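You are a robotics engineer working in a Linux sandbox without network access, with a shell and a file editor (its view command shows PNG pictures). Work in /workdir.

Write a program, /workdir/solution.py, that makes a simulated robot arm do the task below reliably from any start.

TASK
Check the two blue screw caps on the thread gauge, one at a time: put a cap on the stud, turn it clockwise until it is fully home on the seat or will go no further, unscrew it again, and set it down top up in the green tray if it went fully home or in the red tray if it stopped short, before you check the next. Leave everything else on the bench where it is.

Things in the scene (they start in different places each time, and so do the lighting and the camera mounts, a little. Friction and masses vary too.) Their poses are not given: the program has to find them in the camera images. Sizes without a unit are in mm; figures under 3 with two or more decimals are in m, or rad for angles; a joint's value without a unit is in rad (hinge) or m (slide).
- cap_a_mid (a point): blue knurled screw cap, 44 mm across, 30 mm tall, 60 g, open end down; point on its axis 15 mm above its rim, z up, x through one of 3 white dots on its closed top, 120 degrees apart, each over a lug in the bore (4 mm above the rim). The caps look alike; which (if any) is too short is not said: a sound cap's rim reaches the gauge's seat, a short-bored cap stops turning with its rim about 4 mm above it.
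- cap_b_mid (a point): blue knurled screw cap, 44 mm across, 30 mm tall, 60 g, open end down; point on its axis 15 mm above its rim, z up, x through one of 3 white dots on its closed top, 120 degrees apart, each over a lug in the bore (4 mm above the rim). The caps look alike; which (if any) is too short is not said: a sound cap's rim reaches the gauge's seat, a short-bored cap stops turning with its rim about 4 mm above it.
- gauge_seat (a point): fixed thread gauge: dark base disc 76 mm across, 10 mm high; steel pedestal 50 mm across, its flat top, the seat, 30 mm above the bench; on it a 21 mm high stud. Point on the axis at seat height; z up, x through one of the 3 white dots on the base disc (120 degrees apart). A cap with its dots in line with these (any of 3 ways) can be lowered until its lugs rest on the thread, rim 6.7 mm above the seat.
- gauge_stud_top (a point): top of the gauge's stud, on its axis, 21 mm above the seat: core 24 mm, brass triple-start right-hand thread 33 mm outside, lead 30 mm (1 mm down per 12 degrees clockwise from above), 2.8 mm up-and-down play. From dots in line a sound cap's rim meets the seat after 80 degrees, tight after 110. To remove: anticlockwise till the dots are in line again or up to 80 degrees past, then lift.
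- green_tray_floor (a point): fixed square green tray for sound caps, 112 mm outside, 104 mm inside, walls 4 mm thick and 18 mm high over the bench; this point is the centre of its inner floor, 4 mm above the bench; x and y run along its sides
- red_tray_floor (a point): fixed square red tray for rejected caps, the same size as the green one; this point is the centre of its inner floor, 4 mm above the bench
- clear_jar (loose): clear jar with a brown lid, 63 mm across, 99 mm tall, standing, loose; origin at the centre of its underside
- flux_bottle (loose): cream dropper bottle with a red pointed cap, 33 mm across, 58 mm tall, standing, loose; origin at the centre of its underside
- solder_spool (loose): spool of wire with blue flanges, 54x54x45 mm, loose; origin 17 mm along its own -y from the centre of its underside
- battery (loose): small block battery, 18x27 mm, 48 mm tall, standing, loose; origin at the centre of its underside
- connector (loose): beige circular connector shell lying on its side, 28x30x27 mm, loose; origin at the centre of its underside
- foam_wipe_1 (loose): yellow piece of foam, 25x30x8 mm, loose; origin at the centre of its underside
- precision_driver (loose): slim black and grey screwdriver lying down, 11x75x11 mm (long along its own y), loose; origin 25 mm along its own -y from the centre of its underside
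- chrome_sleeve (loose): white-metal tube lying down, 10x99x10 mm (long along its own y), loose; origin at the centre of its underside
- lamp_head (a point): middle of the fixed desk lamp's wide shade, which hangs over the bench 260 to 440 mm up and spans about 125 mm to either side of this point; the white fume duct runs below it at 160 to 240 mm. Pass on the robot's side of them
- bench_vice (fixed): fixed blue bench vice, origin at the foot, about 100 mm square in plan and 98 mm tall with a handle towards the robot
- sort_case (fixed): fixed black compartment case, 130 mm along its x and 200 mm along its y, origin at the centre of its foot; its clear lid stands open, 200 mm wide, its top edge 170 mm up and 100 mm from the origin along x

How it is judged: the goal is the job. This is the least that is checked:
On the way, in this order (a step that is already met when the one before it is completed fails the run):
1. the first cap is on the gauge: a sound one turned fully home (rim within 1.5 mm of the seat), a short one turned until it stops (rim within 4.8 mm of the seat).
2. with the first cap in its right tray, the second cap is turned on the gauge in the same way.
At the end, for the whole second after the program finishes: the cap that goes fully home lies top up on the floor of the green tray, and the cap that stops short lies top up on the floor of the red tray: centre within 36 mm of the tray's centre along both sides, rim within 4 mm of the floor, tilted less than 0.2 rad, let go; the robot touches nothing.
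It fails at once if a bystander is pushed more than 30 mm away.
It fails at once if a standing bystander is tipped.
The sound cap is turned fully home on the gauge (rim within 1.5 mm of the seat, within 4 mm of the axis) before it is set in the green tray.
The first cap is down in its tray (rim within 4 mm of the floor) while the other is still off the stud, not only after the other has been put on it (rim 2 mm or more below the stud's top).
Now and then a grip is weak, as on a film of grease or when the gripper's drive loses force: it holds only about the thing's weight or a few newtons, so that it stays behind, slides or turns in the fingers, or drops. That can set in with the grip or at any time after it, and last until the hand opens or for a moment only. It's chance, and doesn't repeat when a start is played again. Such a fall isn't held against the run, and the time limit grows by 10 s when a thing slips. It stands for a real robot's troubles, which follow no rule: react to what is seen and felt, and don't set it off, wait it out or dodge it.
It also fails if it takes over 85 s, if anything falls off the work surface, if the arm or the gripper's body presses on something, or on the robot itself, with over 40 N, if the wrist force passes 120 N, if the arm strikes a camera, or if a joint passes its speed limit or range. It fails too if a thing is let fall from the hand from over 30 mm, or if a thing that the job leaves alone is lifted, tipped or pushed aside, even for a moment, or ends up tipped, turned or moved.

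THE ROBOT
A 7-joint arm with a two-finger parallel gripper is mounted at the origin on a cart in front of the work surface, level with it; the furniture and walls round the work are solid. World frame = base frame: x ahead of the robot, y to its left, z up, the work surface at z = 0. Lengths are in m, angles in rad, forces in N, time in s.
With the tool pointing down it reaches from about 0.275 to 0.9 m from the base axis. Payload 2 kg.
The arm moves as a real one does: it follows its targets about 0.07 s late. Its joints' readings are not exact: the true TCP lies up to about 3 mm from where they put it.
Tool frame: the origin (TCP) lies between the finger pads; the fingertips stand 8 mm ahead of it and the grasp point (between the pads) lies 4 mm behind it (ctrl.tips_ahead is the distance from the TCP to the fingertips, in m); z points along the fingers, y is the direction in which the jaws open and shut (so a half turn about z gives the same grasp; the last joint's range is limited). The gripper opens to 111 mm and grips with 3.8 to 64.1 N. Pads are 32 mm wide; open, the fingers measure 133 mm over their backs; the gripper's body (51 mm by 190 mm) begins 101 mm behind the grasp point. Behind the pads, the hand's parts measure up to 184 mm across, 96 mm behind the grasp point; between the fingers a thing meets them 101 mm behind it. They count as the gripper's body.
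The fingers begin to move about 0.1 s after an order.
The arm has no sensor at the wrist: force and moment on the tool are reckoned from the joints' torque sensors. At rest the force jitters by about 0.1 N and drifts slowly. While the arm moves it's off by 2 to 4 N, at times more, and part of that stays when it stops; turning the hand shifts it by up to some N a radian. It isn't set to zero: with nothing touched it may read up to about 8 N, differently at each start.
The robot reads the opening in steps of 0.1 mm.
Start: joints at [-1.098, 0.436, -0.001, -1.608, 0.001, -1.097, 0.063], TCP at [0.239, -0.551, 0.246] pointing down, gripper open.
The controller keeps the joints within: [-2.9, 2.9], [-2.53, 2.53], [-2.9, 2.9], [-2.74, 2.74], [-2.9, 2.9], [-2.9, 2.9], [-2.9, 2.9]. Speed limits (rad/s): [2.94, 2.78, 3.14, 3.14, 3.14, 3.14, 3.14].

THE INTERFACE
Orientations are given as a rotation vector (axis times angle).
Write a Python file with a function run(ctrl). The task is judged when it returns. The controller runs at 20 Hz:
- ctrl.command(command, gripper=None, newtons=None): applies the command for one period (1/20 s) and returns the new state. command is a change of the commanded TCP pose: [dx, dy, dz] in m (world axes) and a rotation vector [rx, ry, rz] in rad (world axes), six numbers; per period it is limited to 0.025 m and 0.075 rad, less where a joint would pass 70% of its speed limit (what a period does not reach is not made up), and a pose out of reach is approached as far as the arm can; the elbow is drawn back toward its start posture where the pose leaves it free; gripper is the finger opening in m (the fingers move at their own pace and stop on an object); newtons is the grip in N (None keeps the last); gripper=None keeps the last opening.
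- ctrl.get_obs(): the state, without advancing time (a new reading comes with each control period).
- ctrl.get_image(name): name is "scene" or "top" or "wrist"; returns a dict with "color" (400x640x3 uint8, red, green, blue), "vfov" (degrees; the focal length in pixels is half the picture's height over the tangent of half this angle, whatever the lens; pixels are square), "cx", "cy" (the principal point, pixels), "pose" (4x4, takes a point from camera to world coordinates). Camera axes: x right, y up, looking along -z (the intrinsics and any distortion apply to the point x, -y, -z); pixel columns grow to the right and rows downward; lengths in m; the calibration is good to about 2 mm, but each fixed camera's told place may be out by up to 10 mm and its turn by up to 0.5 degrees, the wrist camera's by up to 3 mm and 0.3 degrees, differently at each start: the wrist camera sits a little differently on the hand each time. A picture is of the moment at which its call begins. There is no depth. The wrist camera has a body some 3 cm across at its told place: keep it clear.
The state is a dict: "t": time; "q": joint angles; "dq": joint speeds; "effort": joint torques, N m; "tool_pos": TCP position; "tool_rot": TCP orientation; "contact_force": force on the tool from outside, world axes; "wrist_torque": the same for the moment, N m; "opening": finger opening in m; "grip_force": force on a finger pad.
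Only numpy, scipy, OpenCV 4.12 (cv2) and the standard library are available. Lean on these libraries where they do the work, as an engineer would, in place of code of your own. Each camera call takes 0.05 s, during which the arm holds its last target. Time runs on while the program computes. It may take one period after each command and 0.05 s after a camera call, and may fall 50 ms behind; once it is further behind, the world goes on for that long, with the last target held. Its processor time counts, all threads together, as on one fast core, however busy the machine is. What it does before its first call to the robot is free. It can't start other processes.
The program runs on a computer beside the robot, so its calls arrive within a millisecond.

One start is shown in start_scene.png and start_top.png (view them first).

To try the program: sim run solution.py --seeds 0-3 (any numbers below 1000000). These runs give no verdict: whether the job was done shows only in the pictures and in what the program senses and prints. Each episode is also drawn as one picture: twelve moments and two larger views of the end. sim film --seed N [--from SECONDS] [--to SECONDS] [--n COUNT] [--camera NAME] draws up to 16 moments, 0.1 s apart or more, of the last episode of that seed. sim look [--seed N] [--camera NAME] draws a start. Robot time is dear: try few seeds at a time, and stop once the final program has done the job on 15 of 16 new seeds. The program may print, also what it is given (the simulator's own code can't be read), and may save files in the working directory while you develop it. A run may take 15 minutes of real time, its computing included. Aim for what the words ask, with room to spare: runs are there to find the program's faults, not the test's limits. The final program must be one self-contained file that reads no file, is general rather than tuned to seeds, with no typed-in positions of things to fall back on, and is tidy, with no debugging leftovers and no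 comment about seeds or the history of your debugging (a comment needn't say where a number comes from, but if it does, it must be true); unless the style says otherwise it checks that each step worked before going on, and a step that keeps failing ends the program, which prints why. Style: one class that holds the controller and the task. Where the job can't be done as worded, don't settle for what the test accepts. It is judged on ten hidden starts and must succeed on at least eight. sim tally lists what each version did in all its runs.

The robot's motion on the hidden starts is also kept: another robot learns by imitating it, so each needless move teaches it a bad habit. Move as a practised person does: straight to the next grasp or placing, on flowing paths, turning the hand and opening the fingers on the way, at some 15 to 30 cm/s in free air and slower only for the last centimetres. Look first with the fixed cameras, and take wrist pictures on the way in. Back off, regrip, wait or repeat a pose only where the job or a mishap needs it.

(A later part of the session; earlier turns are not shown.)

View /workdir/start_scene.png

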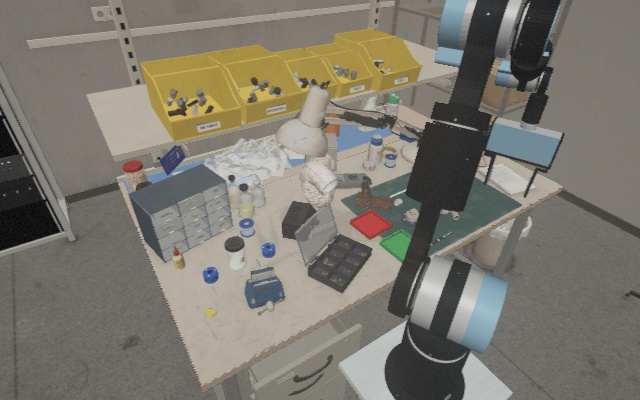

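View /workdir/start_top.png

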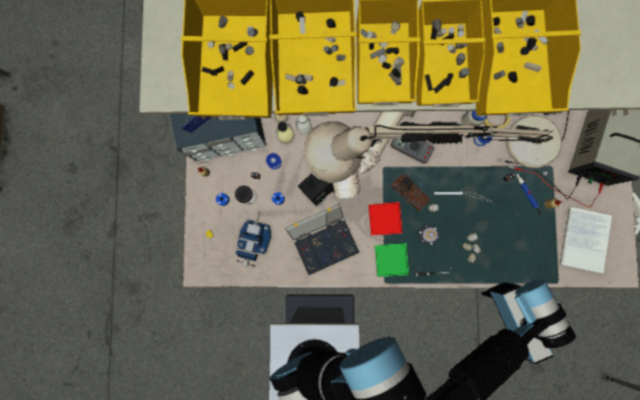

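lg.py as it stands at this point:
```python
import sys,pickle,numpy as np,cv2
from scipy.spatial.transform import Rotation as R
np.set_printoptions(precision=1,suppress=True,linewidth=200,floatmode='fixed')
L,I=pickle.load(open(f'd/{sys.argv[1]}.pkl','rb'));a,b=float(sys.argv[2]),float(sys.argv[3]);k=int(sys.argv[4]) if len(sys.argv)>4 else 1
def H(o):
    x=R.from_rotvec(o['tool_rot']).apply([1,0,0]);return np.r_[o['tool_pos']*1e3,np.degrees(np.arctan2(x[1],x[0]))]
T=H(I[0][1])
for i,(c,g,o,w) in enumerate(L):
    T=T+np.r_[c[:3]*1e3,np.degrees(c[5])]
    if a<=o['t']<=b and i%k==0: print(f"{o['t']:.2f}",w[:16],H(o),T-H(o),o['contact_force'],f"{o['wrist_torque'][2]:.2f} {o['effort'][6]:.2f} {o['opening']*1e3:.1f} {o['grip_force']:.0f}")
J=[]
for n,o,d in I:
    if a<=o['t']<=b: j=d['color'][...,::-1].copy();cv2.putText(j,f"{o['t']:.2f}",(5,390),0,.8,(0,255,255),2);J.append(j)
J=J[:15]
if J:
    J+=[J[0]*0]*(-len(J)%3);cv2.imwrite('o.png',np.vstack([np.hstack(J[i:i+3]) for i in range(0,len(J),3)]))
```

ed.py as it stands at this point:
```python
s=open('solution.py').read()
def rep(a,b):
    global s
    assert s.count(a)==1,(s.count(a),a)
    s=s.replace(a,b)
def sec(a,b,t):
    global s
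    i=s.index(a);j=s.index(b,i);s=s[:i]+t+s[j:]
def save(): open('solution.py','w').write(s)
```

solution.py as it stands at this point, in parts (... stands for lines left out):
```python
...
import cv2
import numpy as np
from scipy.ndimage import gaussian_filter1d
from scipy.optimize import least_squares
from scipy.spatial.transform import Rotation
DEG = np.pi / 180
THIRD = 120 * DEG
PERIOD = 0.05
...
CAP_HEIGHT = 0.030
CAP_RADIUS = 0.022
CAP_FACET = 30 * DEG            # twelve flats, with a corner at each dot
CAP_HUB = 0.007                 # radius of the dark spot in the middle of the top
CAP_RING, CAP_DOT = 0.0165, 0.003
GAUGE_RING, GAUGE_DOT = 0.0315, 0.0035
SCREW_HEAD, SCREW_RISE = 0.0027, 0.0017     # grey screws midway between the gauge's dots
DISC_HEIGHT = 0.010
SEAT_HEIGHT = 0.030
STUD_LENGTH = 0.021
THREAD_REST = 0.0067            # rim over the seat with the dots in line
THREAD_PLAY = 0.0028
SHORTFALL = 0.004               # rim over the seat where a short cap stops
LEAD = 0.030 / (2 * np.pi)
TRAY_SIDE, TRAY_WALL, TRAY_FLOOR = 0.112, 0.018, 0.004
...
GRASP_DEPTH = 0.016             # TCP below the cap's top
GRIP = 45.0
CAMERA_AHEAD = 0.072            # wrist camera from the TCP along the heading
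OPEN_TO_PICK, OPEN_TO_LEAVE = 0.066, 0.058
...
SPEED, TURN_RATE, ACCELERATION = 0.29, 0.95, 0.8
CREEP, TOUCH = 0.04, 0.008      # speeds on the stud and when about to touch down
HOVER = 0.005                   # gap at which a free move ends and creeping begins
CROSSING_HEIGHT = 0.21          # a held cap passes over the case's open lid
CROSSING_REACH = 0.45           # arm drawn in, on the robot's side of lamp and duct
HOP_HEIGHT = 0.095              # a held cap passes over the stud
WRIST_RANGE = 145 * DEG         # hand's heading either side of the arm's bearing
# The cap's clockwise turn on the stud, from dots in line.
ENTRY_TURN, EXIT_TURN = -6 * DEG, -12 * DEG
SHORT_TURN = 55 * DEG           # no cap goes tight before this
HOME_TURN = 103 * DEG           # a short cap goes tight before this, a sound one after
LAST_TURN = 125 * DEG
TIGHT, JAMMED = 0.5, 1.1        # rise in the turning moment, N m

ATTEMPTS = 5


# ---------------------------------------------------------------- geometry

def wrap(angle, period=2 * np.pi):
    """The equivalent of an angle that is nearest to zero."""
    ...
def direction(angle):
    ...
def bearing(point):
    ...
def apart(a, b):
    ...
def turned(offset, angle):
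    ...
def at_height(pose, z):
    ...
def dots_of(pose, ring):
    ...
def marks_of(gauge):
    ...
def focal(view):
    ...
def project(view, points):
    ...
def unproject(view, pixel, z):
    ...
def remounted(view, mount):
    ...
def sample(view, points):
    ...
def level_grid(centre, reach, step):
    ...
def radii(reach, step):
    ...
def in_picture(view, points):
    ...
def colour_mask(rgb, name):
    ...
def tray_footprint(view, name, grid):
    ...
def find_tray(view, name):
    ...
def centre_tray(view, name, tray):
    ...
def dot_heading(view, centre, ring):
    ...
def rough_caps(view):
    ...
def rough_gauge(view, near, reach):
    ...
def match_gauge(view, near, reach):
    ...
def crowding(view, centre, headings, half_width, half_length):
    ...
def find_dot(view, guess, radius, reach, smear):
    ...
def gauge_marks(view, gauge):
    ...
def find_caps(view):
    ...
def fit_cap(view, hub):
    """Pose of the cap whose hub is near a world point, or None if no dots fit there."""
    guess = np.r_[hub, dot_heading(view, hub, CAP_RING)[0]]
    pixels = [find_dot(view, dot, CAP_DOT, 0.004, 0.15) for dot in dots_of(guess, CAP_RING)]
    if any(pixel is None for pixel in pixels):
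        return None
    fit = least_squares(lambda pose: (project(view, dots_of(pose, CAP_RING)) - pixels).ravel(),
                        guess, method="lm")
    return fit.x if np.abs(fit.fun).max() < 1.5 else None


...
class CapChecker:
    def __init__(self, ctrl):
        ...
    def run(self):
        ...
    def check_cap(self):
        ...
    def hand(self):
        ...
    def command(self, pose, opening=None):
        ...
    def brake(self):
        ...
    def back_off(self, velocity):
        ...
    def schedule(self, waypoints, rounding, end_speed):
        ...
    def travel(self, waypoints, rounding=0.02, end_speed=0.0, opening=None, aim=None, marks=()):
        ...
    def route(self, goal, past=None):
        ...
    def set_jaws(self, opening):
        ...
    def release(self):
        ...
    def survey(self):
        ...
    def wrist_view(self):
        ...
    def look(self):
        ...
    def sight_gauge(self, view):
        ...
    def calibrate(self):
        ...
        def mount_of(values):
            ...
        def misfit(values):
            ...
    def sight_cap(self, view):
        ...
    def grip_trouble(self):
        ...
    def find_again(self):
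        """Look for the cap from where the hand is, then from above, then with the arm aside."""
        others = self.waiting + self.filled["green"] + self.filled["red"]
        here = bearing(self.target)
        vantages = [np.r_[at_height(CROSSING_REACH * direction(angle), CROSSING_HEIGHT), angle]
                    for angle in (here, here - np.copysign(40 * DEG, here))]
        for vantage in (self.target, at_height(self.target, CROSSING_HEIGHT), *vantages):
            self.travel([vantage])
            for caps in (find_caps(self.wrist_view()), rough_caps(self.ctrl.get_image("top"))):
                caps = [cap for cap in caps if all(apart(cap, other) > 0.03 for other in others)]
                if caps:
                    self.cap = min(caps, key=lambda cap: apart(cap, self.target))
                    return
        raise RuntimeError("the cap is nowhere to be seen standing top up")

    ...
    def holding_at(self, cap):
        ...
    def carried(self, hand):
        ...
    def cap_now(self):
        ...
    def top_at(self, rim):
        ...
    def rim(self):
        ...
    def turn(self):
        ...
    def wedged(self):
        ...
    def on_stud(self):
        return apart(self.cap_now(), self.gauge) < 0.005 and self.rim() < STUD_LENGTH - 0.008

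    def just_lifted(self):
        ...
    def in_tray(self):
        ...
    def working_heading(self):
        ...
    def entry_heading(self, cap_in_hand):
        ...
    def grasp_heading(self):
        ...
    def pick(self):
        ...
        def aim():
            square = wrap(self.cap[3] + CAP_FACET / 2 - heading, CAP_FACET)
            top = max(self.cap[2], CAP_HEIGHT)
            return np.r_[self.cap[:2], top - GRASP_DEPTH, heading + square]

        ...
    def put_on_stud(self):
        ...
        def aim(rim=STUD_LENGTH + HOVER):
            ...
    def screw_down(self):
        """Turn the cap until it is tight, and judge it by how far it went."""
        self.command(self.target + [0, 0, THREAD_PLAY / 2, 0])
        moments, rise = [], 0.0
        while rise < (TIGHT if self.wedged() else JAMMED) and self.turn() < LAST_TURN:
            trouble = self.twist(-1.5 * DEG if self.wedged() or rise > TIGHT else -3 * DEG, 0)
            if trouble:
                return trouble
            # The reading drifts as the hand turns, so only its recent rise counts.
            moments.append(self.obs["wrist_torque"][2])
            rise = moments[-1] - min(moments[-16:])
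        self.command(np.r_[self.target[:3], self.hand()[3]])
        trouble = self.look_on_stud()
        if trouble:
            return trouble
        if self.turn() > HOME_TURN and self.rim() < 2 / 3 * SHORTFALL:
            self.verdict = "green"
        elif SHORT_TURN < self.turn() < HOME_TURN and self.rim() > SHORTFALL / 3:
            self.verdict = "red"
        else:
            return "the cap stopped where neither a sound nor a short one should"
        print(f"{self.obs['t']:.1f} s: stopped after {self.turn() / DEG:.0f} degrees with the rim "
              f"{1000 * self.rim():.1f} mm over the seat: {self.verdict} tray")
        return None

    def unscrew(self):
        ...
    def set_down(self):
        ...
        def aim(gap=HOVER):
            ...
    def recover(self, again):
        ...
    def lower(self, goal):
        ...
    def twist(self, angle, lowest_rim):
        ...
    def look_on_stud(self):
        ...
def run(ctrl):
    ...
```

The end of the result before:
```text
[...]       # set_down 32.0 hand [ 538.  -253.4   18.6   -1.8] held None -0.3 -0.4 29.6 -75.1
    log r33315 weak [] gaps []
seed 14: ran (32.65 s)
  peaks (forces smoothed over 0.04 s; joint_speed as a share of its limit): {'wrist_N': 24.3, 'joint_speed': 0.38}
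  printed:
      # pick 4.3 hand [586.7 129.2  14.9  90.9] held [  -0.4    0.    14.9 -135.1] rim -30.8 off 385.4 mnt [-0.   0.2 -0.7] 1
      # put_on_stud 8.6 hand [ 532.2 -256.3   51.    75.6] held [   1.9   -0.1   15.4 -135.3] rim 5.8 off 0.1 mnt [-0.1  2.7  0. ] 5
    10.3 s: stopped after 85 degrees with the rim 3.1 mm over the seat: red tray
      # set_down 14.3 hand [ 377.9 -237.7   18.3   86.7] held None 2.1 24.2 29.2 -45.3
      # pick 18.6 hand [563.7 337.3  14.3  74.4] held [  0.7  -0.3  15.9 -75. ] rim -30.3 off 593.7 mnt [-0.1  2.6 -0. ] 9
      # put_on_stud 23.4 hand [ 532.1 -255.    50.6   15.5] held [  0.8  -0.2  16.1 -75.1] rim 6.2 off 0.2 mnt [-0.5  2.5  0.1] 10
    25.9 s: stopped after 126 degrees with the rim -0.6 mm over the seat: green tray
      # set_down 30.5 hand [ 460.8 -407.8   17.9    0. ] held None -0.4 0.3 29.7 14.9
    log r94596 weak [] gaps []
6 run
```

```bash
cd /workdir; cat > inj.sh <<'E'
# usage: inj.sh name seed "plan"
cat solution.py rec.py > $1.py; cat >> $1.py <<P

_run2=run
def run(ctrl):
    import sys
    plan=$3;S=dict(n=0,on=False)
    def fix(o): return dict(o,grip_force=45.) if S['on']==1 else o
    class W:
        tips_ahead=ctrl.tips_ahead;MotionError=ctrl.MotionError;get_image=staticmethod(ctrl.get_image)
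        def get_obs(s): return fix(ctrl.get_obs())
        def command(s,c,g=None,n=None):
            f=sys._getframe(3);w=f.f_code.co_name+'<'+f.f_back.f_code.co_name
            if g: S['on']=False
            if S['on']>1:
                S['on']+=1
                if S['on']>7: S['on']=False;g=0
            if plan and not S['on'] and w.startswith(plan[0][0]):
                S['n']+=1
                if S['n']>=plan[0][1]:
                    p=plan.pop(0);print('INJECT',p,ctrl.get_obs()['t']);S.update(n=0,on=p[2]);g=.0475
            return fix(ctrl.command(c,g,n))
    _run2(W())
P
sim run $1.py --seeds $2 | cut -c1-170
E
sh inj.sh ia 16 "[('travel<put_on',1,1),('twist<screw',8,1),('twist<unscrew',3,1),('unscrew<',9,1),('travel<set_down',5,2)]"
sh inj.sh ib 17 "[('travel<put_on',12,2),('travel<put_on',105,2)]"
sh inj.sh ic 13 "[('travel<put_on',44,2)]"
```

```text
seed 16: ran (20.2 s)
  peaks (forces smoothed over 0.04 s; joint_speed as a share of its limit): {'wrist_N': 63.9, 'joint_speed': 0.33}
  printed:
      # pick 4.2 hand [585.6 144.2  15.1  53.8] held [  -0.     1.1   15.6 -105. ] rim -30.3 off 458.0 mnt [-0.   0.2 -1. ] 1
    INJECT ('travel<put_on', 1, 1) 4.2
      # put_on_stud 4.8 hand [586.9 144.6  60.4  53.8] held [   2.    -0.2    5.2 -105. ] rim 4.5 off 458.2 mnt [-0.   0.2 -1. ] 1
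    4.8 s: the cap is staying behind
      # pick 6.0 hand [583.9 145.3  14.4  53.9] held [   0.6    1.1   16.1 -105. ] rim -30.5 off 458.8 mnt [-0.   0.2 -1. ] 1
      # put_on_stud 10.3 hand [ 381.4 -269.8   50.6   30.2] held [   3.1    0.    16.2 -105. ] rim 5.8 off 0.1 mnt [ 1.   2.6 -0.4] 5
    INJECT ('twist<screw', 8, 1) 10.75
    11.3 s: the cap slipped in the fingers
      # put_on_stud 12.2 hand [ 381.9 -267.6  112.7  -15.7] held None rim -1.8 off 5.1 mnt [ 1.9  2.  -0.4] 8
    12.2 s: the cap slid out of the fingers
      # pick 13.8 hand [ 379.7 -265.2   42.8  -27.8] held [-0.2 -0.4 16.4 15.1] rim -1.6 off 5.3 mnt [ 1.5  2.1 -0.4] 10
      # put_on_stud 14.2 hand [ 380.2 -266.7   46.   -27.8] held [-0.2 -0.4 16.4 15.1] rim 1.5 off 5.3 mnt [ 1.5  2.1 -0.4] 10
    14.2 s: the hand met something
      # pick 15.9 hand [ 384.1 -271.1   46.7  -38.2] held [-0.  -0.  15.8 15. ] rim 1.8 off 3.4 mnt [ 0.8  1.4 -0.5] 10
      # put_on_stud 15.9 hand [ 384.1 -271.1   46.7  -38.2] held [-0.  -0.  15.8 15. ] rim 1.8 off 3.4 mnt [ 0.8  1.4 -0.5] 10
    17.7 s: stopped after 127 degrees with the rim -0.1 mm over the seat: green tray
    INJECT ('twist<unscrew', 3, 1) 17.85
    18.4 s: the cap slipped in the fingers
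    Stopped: no success in 5 attempts: the cap slipped in the fingers
    log r35750 weak [] gaps [5.2, 11.45, 12.6, 14.65, 18.6]
seed 16 drawn, picture: /workdir/pics/film_27_16.png
1 run
seed 17: ran (10.55 s)
  peaks (forces smoothed over 0.04 s; joint_speed as a share of its limit): {'wrist_N': 3.17, 'joint_speed': 0.27}
  printed:
      # pick 4.3 hand [631.1 150.4  15.5  56. ] held [ -0.1   1.   15.5 -75.1] rim -30.4 off 579.2 mnt [-0.   0.3 -1.3] 1
    INJECT ('travel<put_on', 12, 2) 4.95
      # put_on_stud 5.5 hand [599.7 133.5 209.1  55.4] held None rim 87.7 off 576.9 mnt [-0.   0.3 -1.3] 1
    5.5 s: the cap slid out of the fingers
    Stopped: the cap is nowhere to be seen standing top up
    log r86680 weak [] gaps [6.0, 6.25, 7.6]
seed 17 drawn, picture: /workdir/pics/film_28_17.png
1 run
seed 13: ran (12.45 s)
  peaks (forces smoothed over 0.04 s; joint_speed as a share of its limit): {'wrist_N': 3.33, 'joint_speed': 0.29}
  printed:
      # pick 4.3 hand [608.6 143.5  14.8  46.2] held [ -0.1  -0.9  15.7 -15.1] rim -30.6 off 558.3 mnt [-0.   0.2 -1.1] 1
    INJECT ('travel<put_on', 44, 2) 6.65
      # put_on_stud 7.4 hand [ 465.4 -360.8  203.2   -3.6] held None rim 166.5 off 458.1 mnt [-0.   0.2 -1.1] 1
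    7.4 s: the cap is not between the fingers
    Stopped: the cap is nowhere to be seen standing top up
    log r49753 weak [] gaps [8.0, 8.3, 9.5]
seed 13 drawn, picture: /workdir/pics/film_29_13.png
1 run
```

```bash
cd /workdir; python3 lg.py r35750 10.2 16 3 | cut -c1-130; cp o.png o2.png; python3 - <<'E'
import pickle,cv2,numpy as np
R=[]
for n,t in (('r86680',5.2),('r49753',7.3)):
    L,I=pickle.load(open(f'd/{n}.pkl','rb'));J=[d['color'][...,::-1] for k,o,d in I if o['t']>t and k=='wrist'][-4:-1]
    T=[cv2.resize(d['color'][100:325,170:530,::-1],(640,400)) for k,o,d in I if o['t']>t and k=='top']
    R+=[np.hstack(J),np.hstack([T[0],T[2],T[3]])]
cv2.imwrite('o.png',np.vstack(R))
E
```

View /workdir/o.png

View /workdir/o2.png

```text
10.30 lower<put_on_stu [ 381.4 -269.8   50.6   30.2] [-0.0  0.2  0.2  0.0] [ 4.7  5.3 14.3] 0.52 0.61 43.7 45
10.50 twist<screw_down [ 381.2 -269.3   51.2   27.7] [ 0.1 -0.1  0.7 -3.5] [5.2 4.9 2.4] 0.55 0.70 43.7 45
10.65 twist<screw_down [ 380.5 -269.7   51.6   19.0] [ 0.5  0.7 -0.4 -3.7] [6.2 2.9 2.3] 0.63 0.74 43.7 45
10.80 twist<screw_down [ 380.4 -268.6   50.3   10.0] [ 0.5  0.0  0.2 -3.8] [5.6 2.8 2.0] 0.46 0.58 43.7 45
10.95 twist<screw_down [ 380.4 -268.1   49.5    1.0] [ 0.5  0.1  0.2 -3.8] [4.6 2.9 2.9] 0.23 0.35 47.0 45
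11.10 twist<screw_down [ 380.4 -267.7   48.8   -8.0] [ 0.6  0.1  0.2 -3.8] [5.0 1.3 1.5] 0.30 0.41 47.5 45
11.25 twist<screw_down [ 380.4 -267.2   48.0  -17.0] [ 0.7  0.1  0.2 -3.8] [5.2 1.1 2.1] 0.28 0.40 47.5 45
11.50 travel<put_on_st [ 380.2 -266.5   47.5  -23.8] [ 0.9 -0.4  4.5 -0.0] [4.9 1.1 1.1] 0.12 0.22 47.5 45
11.65 travel<put_on_st [ 379.2 -265.9   59.5  -23.8] [ 1.9 -1.1 13.3  0.1] [ 4.4  1.0 -0.7] 0.16 0.25 47.5 45
11.80 travel<put_on_st [ 380.3 -267.1   90.4  -23.8] [ 0.9  0.1 11.6  0.1] [5.1 0.1 1.3] 0.27 0.36 47.5 45
12.00 brake<travel [ 384.3 -267.9  114.7  -19.0] [-2.7  0.7 -3.2  1.8] [4.7 1.5 2.3] 0.11 -0.01 47.5 45
12.15 brake<travel [ 382.5 -267.6  113.2  -16.0] [-0.8  0.4 -0.7  0.5] [4.1 1.6 2.1] 0.12 0.03 47.5 45
12.30 set_jaws<release [ 381.0 -267.5  112.2  -15.6] [0.7 0.3 0.3 0.1] [4.2 1.8 2.7] 0.07 0.17 47.5 0
12.45 travel<find_agai [ 381.3 -267.1  112.2  -15.5] [ 0.4 -0.1  0.3 -0.0] [4.0 1.9 3.0] 0.08 0.17 57.3 0
12.70 travel<pick [ 381.6 -267.0  112.7  -17.8] [-0.7  0.6 -0.2 -3.9] [5.0 1.1 2.2] 0.17 0.36 62.5 0
12.90 travel<pick [ 380.4 -266.3  110.3  -26.7] [ -0.5   0.7 -10.0  -1.2] [4.1 1.5 4.4] 0.04 0.08 66.0 0
13.10 travel<pick [ 380.2 -264.8   77.2  -27.8] [ -0.4  -0.7 -10.4  -0.1] [4.3 0.5 1.9] 0.25 0.16 66.0 0
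13.25 travel<pick [ 378.8 -265.5   56.9  -27.8] [ 0.9  0.2 -4.6  0.0] [5.1 0.1 2.5] 0.24 0.15 66.0 0
13.40 travel<pick [ 379.3 -265.6   46.6  -27.8] [ 0.4  0.2 -2.9  0.0] [5.6 0.6 3.3] 0.18 0.25 66.0 0
13.55 set_jaws<pick [ 379.6 -265.3   42.7  -27.8] [ 0.1 -0.1  0.1  0.0] [5.8 0.3 3.8] 0.22 0.31 66.0 0
13.70 set_jaws<pick [ 379.6 -265.3   42.7  -27.8] [ 0.0 -0.1  0.1  0.0] [5.6 0.3 3.3] 0.24 0.32 43.7 45
13.90 travel<put_on_st [ 379.8 -265.5   43.4  -27.8] [-0.1  0.2  3.3  0.0] [5.9 0.1 2.1] 0.21 0.29 43.7 45
14.05 back_off<travel [ 379.2 -265.9   51.4  -27.7] [ 0.1  0.4 -6.9 -0.2] [  5.6 -13.0 -49.3] 0.47 0.53 43.7 45
14.20 back_off<travel [ 380.2 -266.7   46.0  -27.8] [-0.9  1.2 -2.2 -0.0] [ 3.7  6.6 58.6] -0.05 0.03 43.7 45
14.40 set_jaws<release [ 380.9 -266.9   45.4  -27.9] [-1.6  1.5 -1.6  0.0] [5.0 0.3 3.3] 0.09 0.18 49.9 0
14.65 travel<pick [ 379.2 -265.4   43.9  -27.9] [ 0.1 -0.0  0.8  0.0] [3.9 0.9 2.1] 0.09 0.18 58.0 0
14.80 travel<pick [ 377.4 -264.5   48.7  -27.9] [ 1.9 -0.9  9.8  0.0] [4.2 0.4 0.4] 0.18 0.28 58.0 0
14.95 travel<pick [ 378.3 -265.1   70.9  -27.9] [ 1.7 -1.0  8.2 -0.3] [3.6 1.2 2.6] 0.04 0.14 62.5 0
15.15 travel<pick [ 387.1 -271.3   81.5  -30.8] [ -2.8   0.3 -12.6  -1.5] [ 4.0 -0.3  4.5] 0.15 0.23 66.0 0
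15.30 travel<pick [ 383.5 -271.4   59.3  -33.8] [ 0.5  0.3 -3.8 -1.1] [4.7 0.2 1.5] 0.14 0.25 66.0 0
15.45 travel<pick [ 381.9 -270.6   47.6  -36.5] [ 2.0 -0.5 -0.1 -1.0] [ 3.2 -0.2  1.4] 0.11 0.20 66.0 0
15.60 travel<pick [ 383.3 -271.0   45.5  -38.0] [ 0.7 -0.0  1.0 -0.1] [ 3.1 -0.2  1.4] 0.10 0.19 66.0 0
15.75 set_jaws<pick [ 384.0 -270.9   46.3  -38.2] [-0.0 -0.2  0.2  0.0] [3.1 0.1 2.3] 0.07 0.15 66.0 0
15.90 set_jaws<pick [ 384.1 -271.1   46.8  -38.2] [-0.1  0.0 -0.2  0.0] [3.1 0.2 1.9] 0.05 0.13 43.7 45
```

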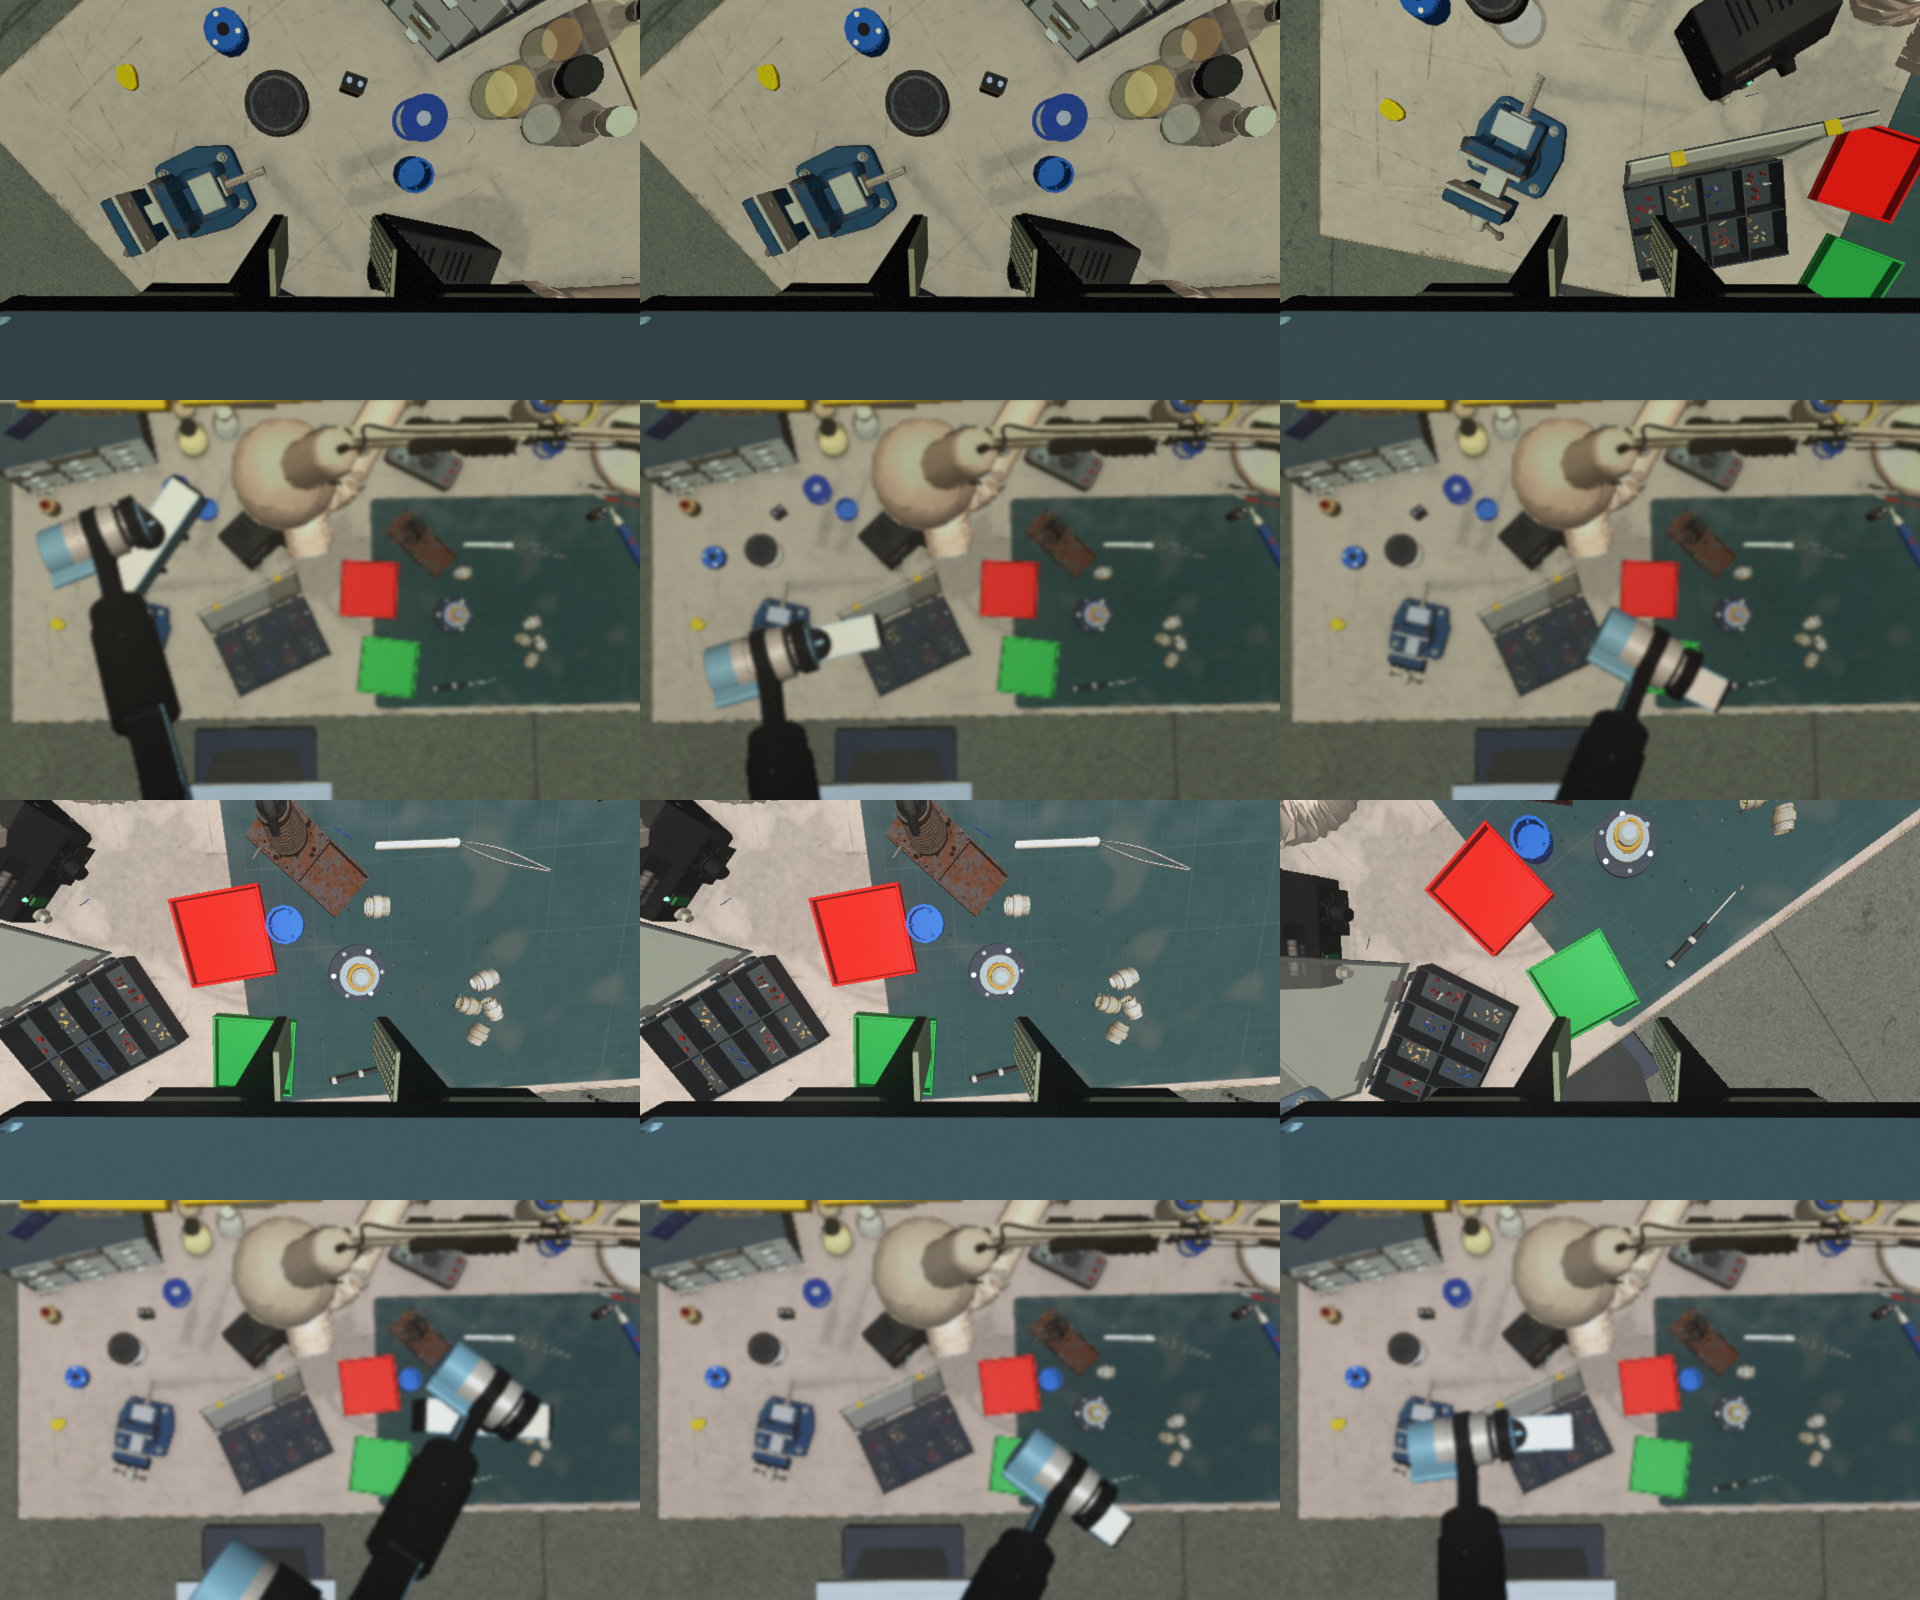

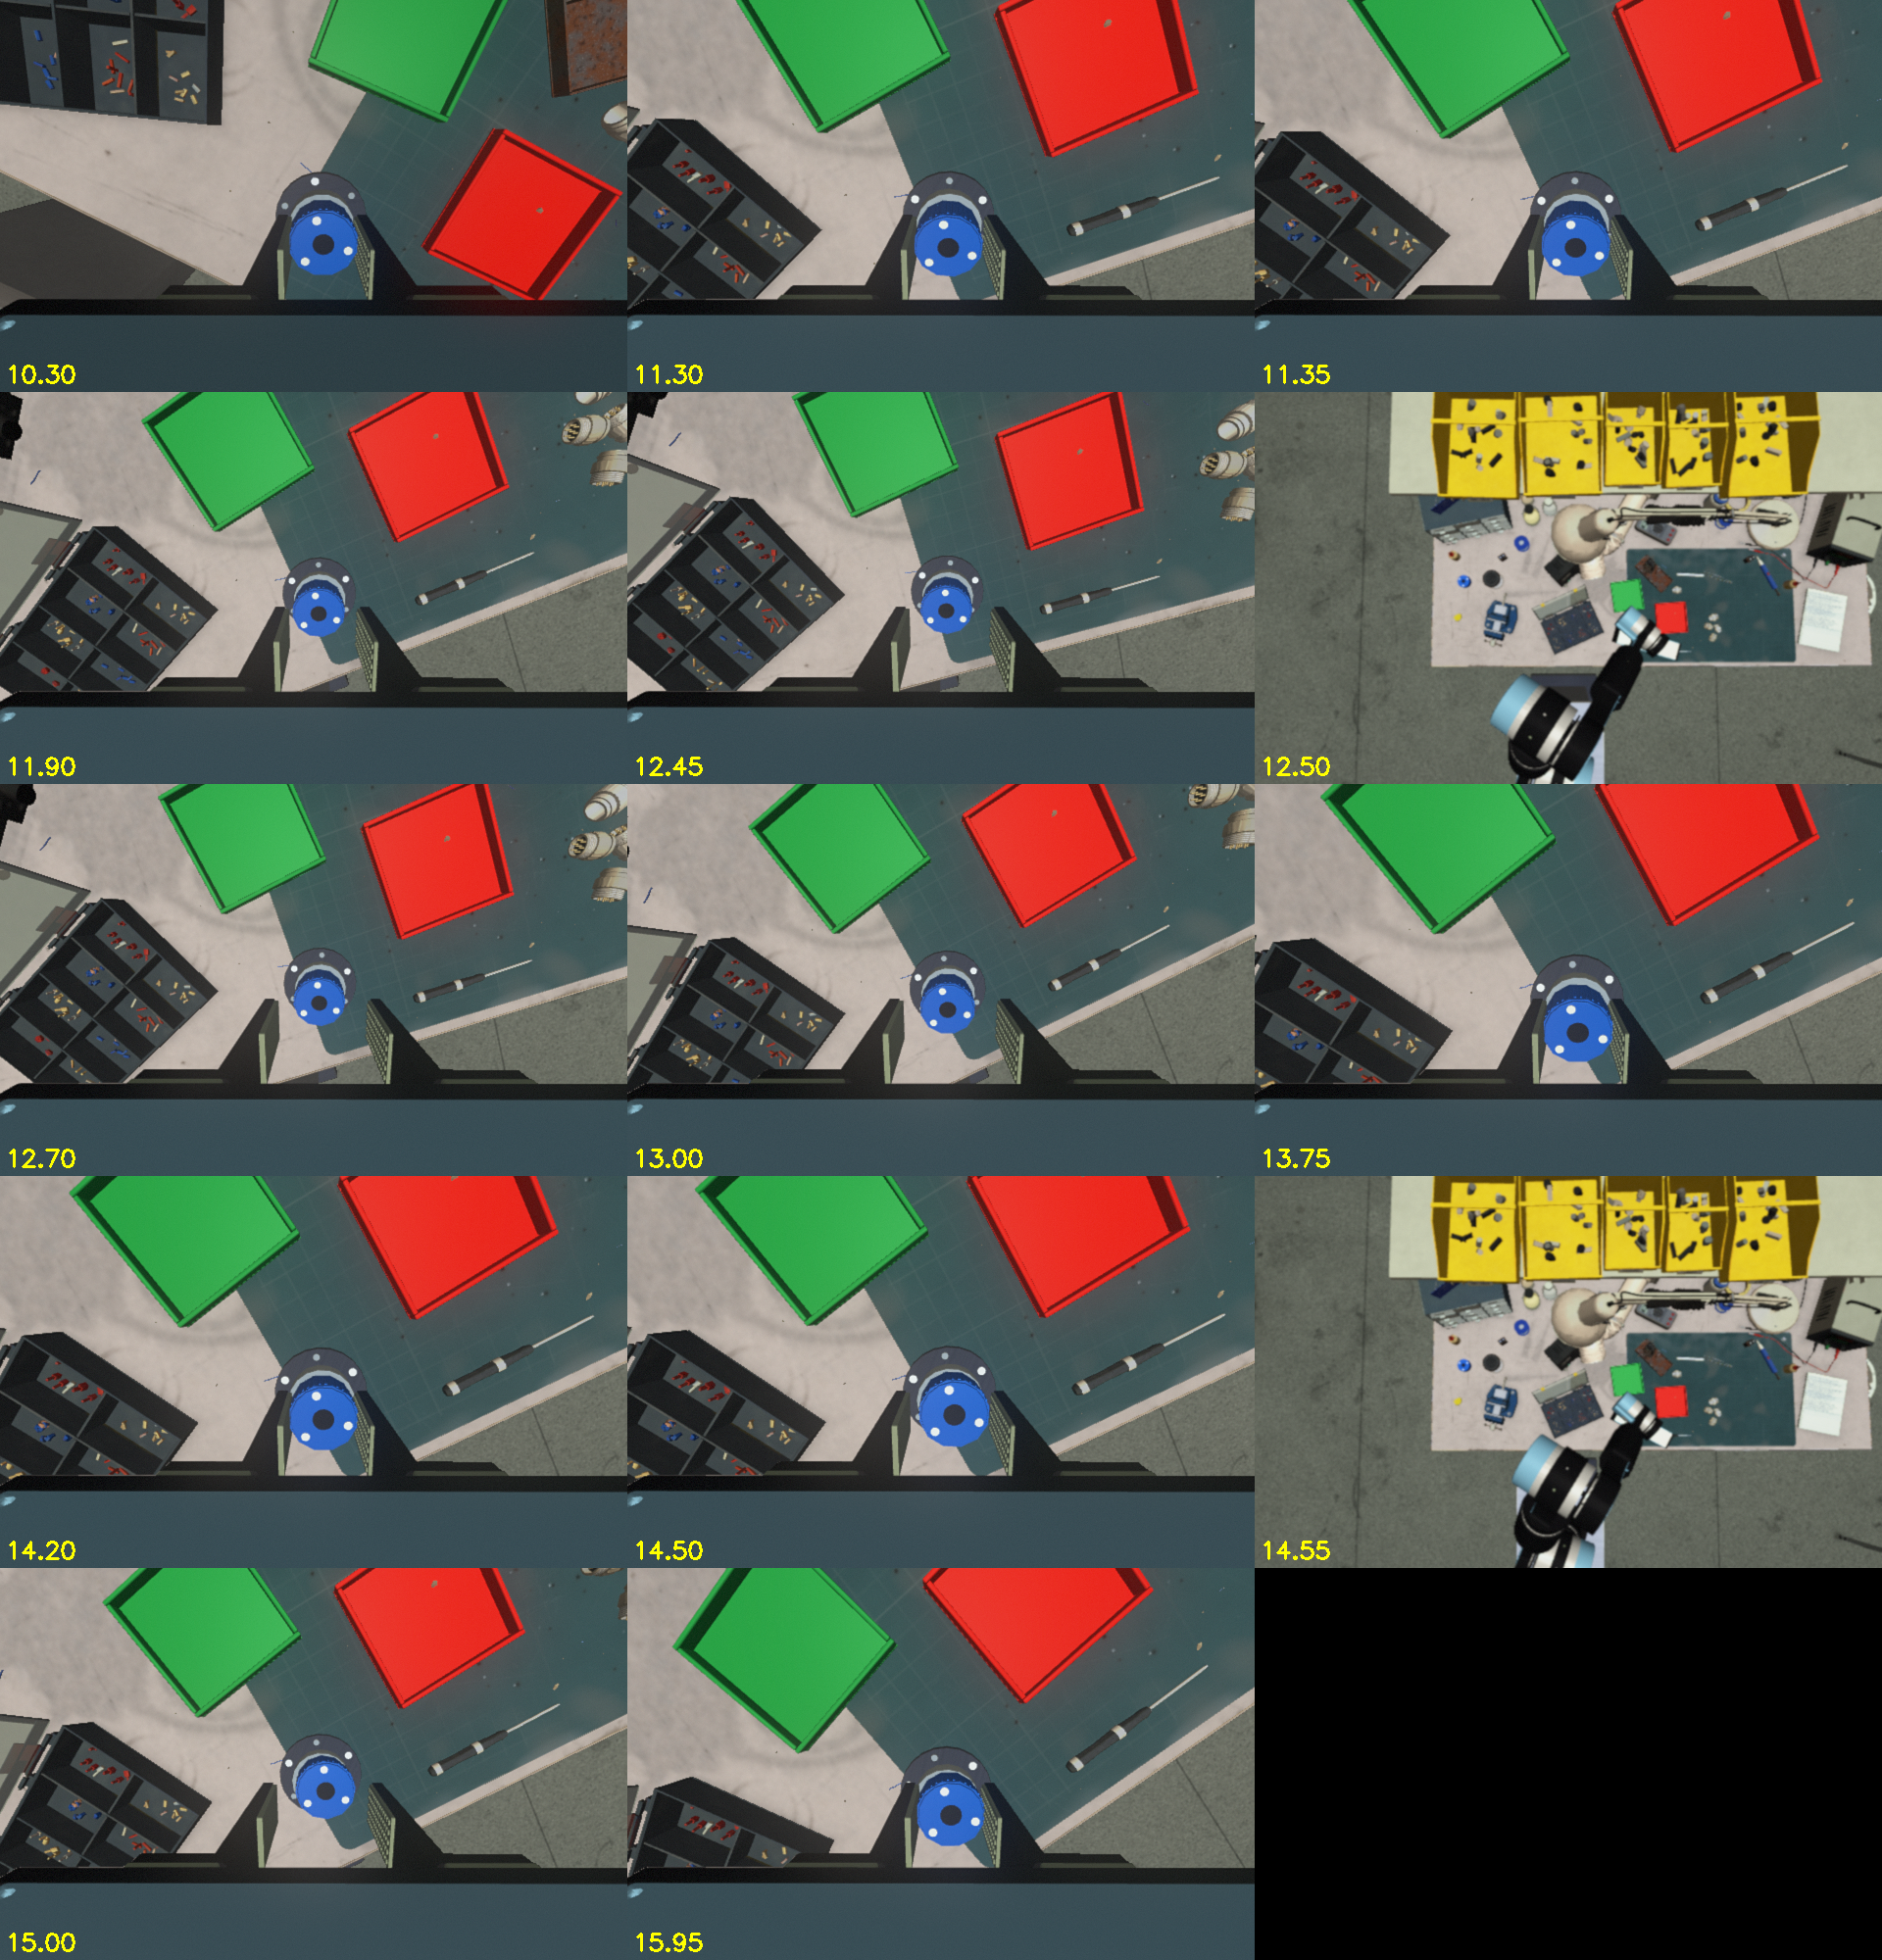

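```bash
cd /workdir; python3 - <<'E'
from ed import *
sec('    fit = least_squares(lambda pose','\n\n# -------','''
    def misfit(pose, lean=(0, 0)):
        spokes = dots_of(pose, CAP_RING) - pose[:3]
        dots = pose[:3] + spokes @ cv2.Rodrigues(np.r_[lean, 0.0])[0].T
        return np.r_[(project(view, dots) - pixels).ravel(), lean]

    fit = least_squares(misfit, guess, method="lm")
    if np.linalg.norm(fit.fun) > 0.45:
        # A cap left loose on the stud leans, which would falsify its height.
        fit = least_squares(lambda x: misfit(x[:4], x[4:]), np.r_[fit.x, 0, 0], method="lm")
    return fit.x[:4] if np.linalg.norm(fit.fun) < 0.45 else None
''')
rep('self.gauge) < 0.005 and self.rim()','self.gauge) < 0.012 and self.rim()')
rep('''            top = max(self.cap[2], CAP_HEIGHT)
            return np.r_[self.cap[:2], top - GRASP_DEPTH, heading + square]''','''            axis = self.gauge if self.on_stud() else self.cap
            return np.r_[axis[:2], max(self.cap[2], CAP_HEIGHT) - GRASP_DEPTH, heading + square]''')
rep('ATTEMPTS = 5','ATTEMPTS = 7')
sec('            for caps in (find_caps','        raise RuntimeError("the cap is nowhere','''            caps = (unknown(find_caps(self.wrist_view()))
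                    or unknown(rough_caps(self.ctrl.get_image("top"))))
            if caps:
                self.cap = min(caps, key=lambda cap: apart(cap, self.target))
                return
''')
rep('''        others = self.waiting + self.filled["green"] + self.filled["red"]
''','''        def unknown(caps):
            others = self.waiting + self.filled["green"] + self.filled["red"]
            return [cap for cap in caps if all(apart(cap, other) > 0.03 for other in others)]

''')
rep('THREAD_PLAY / 2, 0])\n        moments','THREAD_PLAY / 3, 0])\n        moments')
save()
E
cat > t6.py <<'E'
import solution as S,pickle,numpy as np,time
np.set_printoptions(precision=2,suppress=True,linewidth=200)
ls=S.least_squares;log=[]
def f(*a,**k):
    r=ls(*a,**k);log.append((round(float(np.linalg.norm(r.fun)),2),round(float(r.x[2]*1e3),1),np.degrees(r.x[4:])));return r
S.least_squares=f
L,I=pickle.load(open('d/r35750.pkl','rb'))
for k,o,v in I:
    if k=='wrist' and o['t']>9: log.clear();S.find_caps(v);print(o['t'],log)
for n in ('r62563','r90373','r83243'):
    L,I=pickle.load(open(f'd/{n}.pkl','rb'));log.clear()
    for k,o,v in I[1:]: S.find_caps(v)
    print(np.percentile([l[0] for l in log if not len(l[2])],[50,75,90]),[(a,b) for a,b in zip(log,log[1:]) if len(b[2])])
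E
python3 t6.py; sh inj.sh ia 16 "[('twist<screw',8,1),('twist<unscrew',3,1),('unscrew<',2,1),('lower<put_on',12,1),('twist<unscrew',12,1),('travel<set_down',16,2)]"
```

```text
9.05 [(0.09, 102.0, array([], dtype=float64))]
10.3 [(0.08, 67.9, array([], dtype=float64))]
11.3 [(0.8, 60.0, array([], dtype=float64)), (0.09, 63.3, array([-2.62, -4.12]))]
11.35 [(0.81, 59.8, array([], dtype=float64)), (0.08, 63.0, array([-3.02, -3.76]))]
11.9 [(0.47, 60.0, array([], dtype=float64)), (0.08, 63.2, array([-3.08, -3.51]))]
12.45 [(0.42, 60.5, array([], dtype=float64))]
12.7 [(0.41, 60.3, array([], dtype=float64))]
13.0 [(0.5, 60.0, array([], dtype=float64)), (0.08, 62.9, array([-3.19, -3.17]))]
13.75 [(0.81, 60.1, array([], dtype=float64)), (0.08, 63.3, array([-2.79, -3.88]))]
14.2 [(0.03, 62.8, array([], dtype=float64))]
14.5 [(0.36, 64.1, array([], dtype=float64))]
15.0 [(0.29, 63.5, array([], dtype=float64))]
15.95 [(0.44, 63.6, array([], dtype=float64))]
17.1 [(0.38, 62.7, array([], dtype=float64))]
17.7 [(0.23, 61.7, array([], dtype=float64))]
18.45 [(0.05, 61.2, array([], dtype=float64))]
18.5 [(0.01, 61.5, array([], dtype=float64))]
18.8 [(0.02, 61.4, array([], dtype=float64))]
[0.05 0.1  0.13] [((0.72, 29.9, array([], dtype=float64)), (0.07, 31.8, array([-3.66,  1.99])))]
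[0.07 0.11 0.13] []
[0.07 0.1  0.14] []
seed 16: ran (49.55 s)
  peaks (forces smoothed over 0.04 s; joint_speed as a share of its limit): {'wrist_N': 21.56, 'joint_speed': 0.38}
  printed:
      # pick 4.2 hand [585.6 144.2  15.1  53.8] held [  -0.     1.1   15.6 -105. ] rim -30.3 off 458.0 mnt [-0.   0.2 -1. ] 1
      # put_on_stud 8.4 hand [ 381.8 -269.6   51.2   30.2] held [   2.4    0.    15.8 -105. ] rim 6.1 off 0.2 mnt [ 1.   2.5 -0.3] 5
    INJECT ('twist<screw', 8, 1) 8.85
    10.2 s: the cap slipped in the fingers
      # pick 11.1 hand [ 384.  -267.9   44.   -73.6] held [-1.9 -0.3 15.9 44. ] rim -0.8 off 2.3 mnt [ 1.1  2.  -0.3] 10
      # put_on_stud 11.1 hand [ 384.  -267.9   44.   -73.6] held [-1.9 -0.3 15.9 44. ] rim -0.8 off 2.3 mnt [ 1.1  2.  -0.3] 10
    12.4 s: stopped after 126 degrees with the rim -0.7 mm over the seat: green tray
    INJECT ('twist<unscrew', 3, 1) 12.55
    13.1 s: the cap slipped in the fingers
      # pick 14.2 hand [ 384.  -267.8   43.8  -88.4] held [  1.5   0.3  16.9 134.9] rim -0.1 off 1.1 mnt [ 0.5  2.  -0.2] 10
    INJECT ('unscrew<', 2, 1) 16.0
      # set_down 17.4 hand [ 520.4 -255.2   67.9    6.8] held [  1.8   0.   16.8 134.8] -160.7 -20.4 64.8 255.2
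    17.4 s: the cap is not upright in the hand
      # pick 23.4 hand [ 383.6 -268.4   50.2  -31.3] held [-1.2 -0.1 16.2 73.1] rim 5.4 off 1.3 mnt [ 0.4  2.5 -0.3] 10
      # set_down 26.2 hand [ 522.1 -251.6   17.6    7.5] held None -23.2 -3.3 29.2 163.0
      # pick 30.6 hand [596.9 358.4  15.4  74.2] held [  0.2   0.1  15.5 -15. ] rim -30.1 off 662.6 mnt [ 0.4  2.5 -0.4] 10
    INJECT ('lower<put_on', 12, 1) 35.15
      # put_on_stud 36.0 hand [ 384.1 -268.6   48.8   60.1] held [  5.8  -1.4  15.8 -31.2] rim 3.7 off 6.1 mnt [ 1.   2.5 -0.4] 10
    37.0 s: the cap slipped in the fingers
      # pick 38.6 hand [ 383.9 -268.    47.6   -8. ] held [ -0.6   0.4  17.1 -14.9] rim 3.9 off 0.7 mnt [ 0.1  1.9 -0.2] 10
      # put_on_stud 38.6 hand [ 383.9 -268.    47.6   -8. ] held [ -0.6   0.4  17.1 -14.9] rim 3.9 off 0.7 mnt [ 0.1  1.9 -0.2] 10
    38.8 s: the grip is weak
      # pick 39.5 hand [ 383.8 -268.3   48.2  -10.2] held [ -0.6   0.2  16.2 -14.7] rim 3.6 off 0.4 mnt [ 0.7  1.9 -0.3] 10
      # put_on_stud 39.5 hand [ 383.8 -268.3   48.2  -10.2] held [ -0.6   0.2  16.2 -14.7] rim 3.6 off 0.4 mnt [ 0.7  1.9 -0.3] 10
    40.3 s: stopped after 85 degrees with the rim 3.5 mm over the seat: red tray
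    INJECT ('twist<unscrew', 12, 1) 40.9
    41.7 s: the cap slipped in the fingers
      # pick 42.9 hand [ 383.6 -268.4   48.5   49. ] held [ -0.3  -0.4  15.8 -45.1] rim 3.5 off 0.2 mnt [ 1.6  2.2 -0.4] 10
    INJECT ('travel<set_down', 16, 2) 44.8
      # set_down 45.2 hand [ 461.6 -411.1   49.7   93.4] held [ -0.3  -0.   15.8 -45.5] -3.5 6.4 103.3 135.0
    45.2 s: the grip is weak
    log r35750 weak [(38.75, 25), (38.8, 5), (44.95, 0)] gaps [10.4, 13.25, 19.45, 20.8, 37.1, 41.85, 46.2]
seed 16 drawn, picture: /workdir/pics/film_30_16.png
1 run
```

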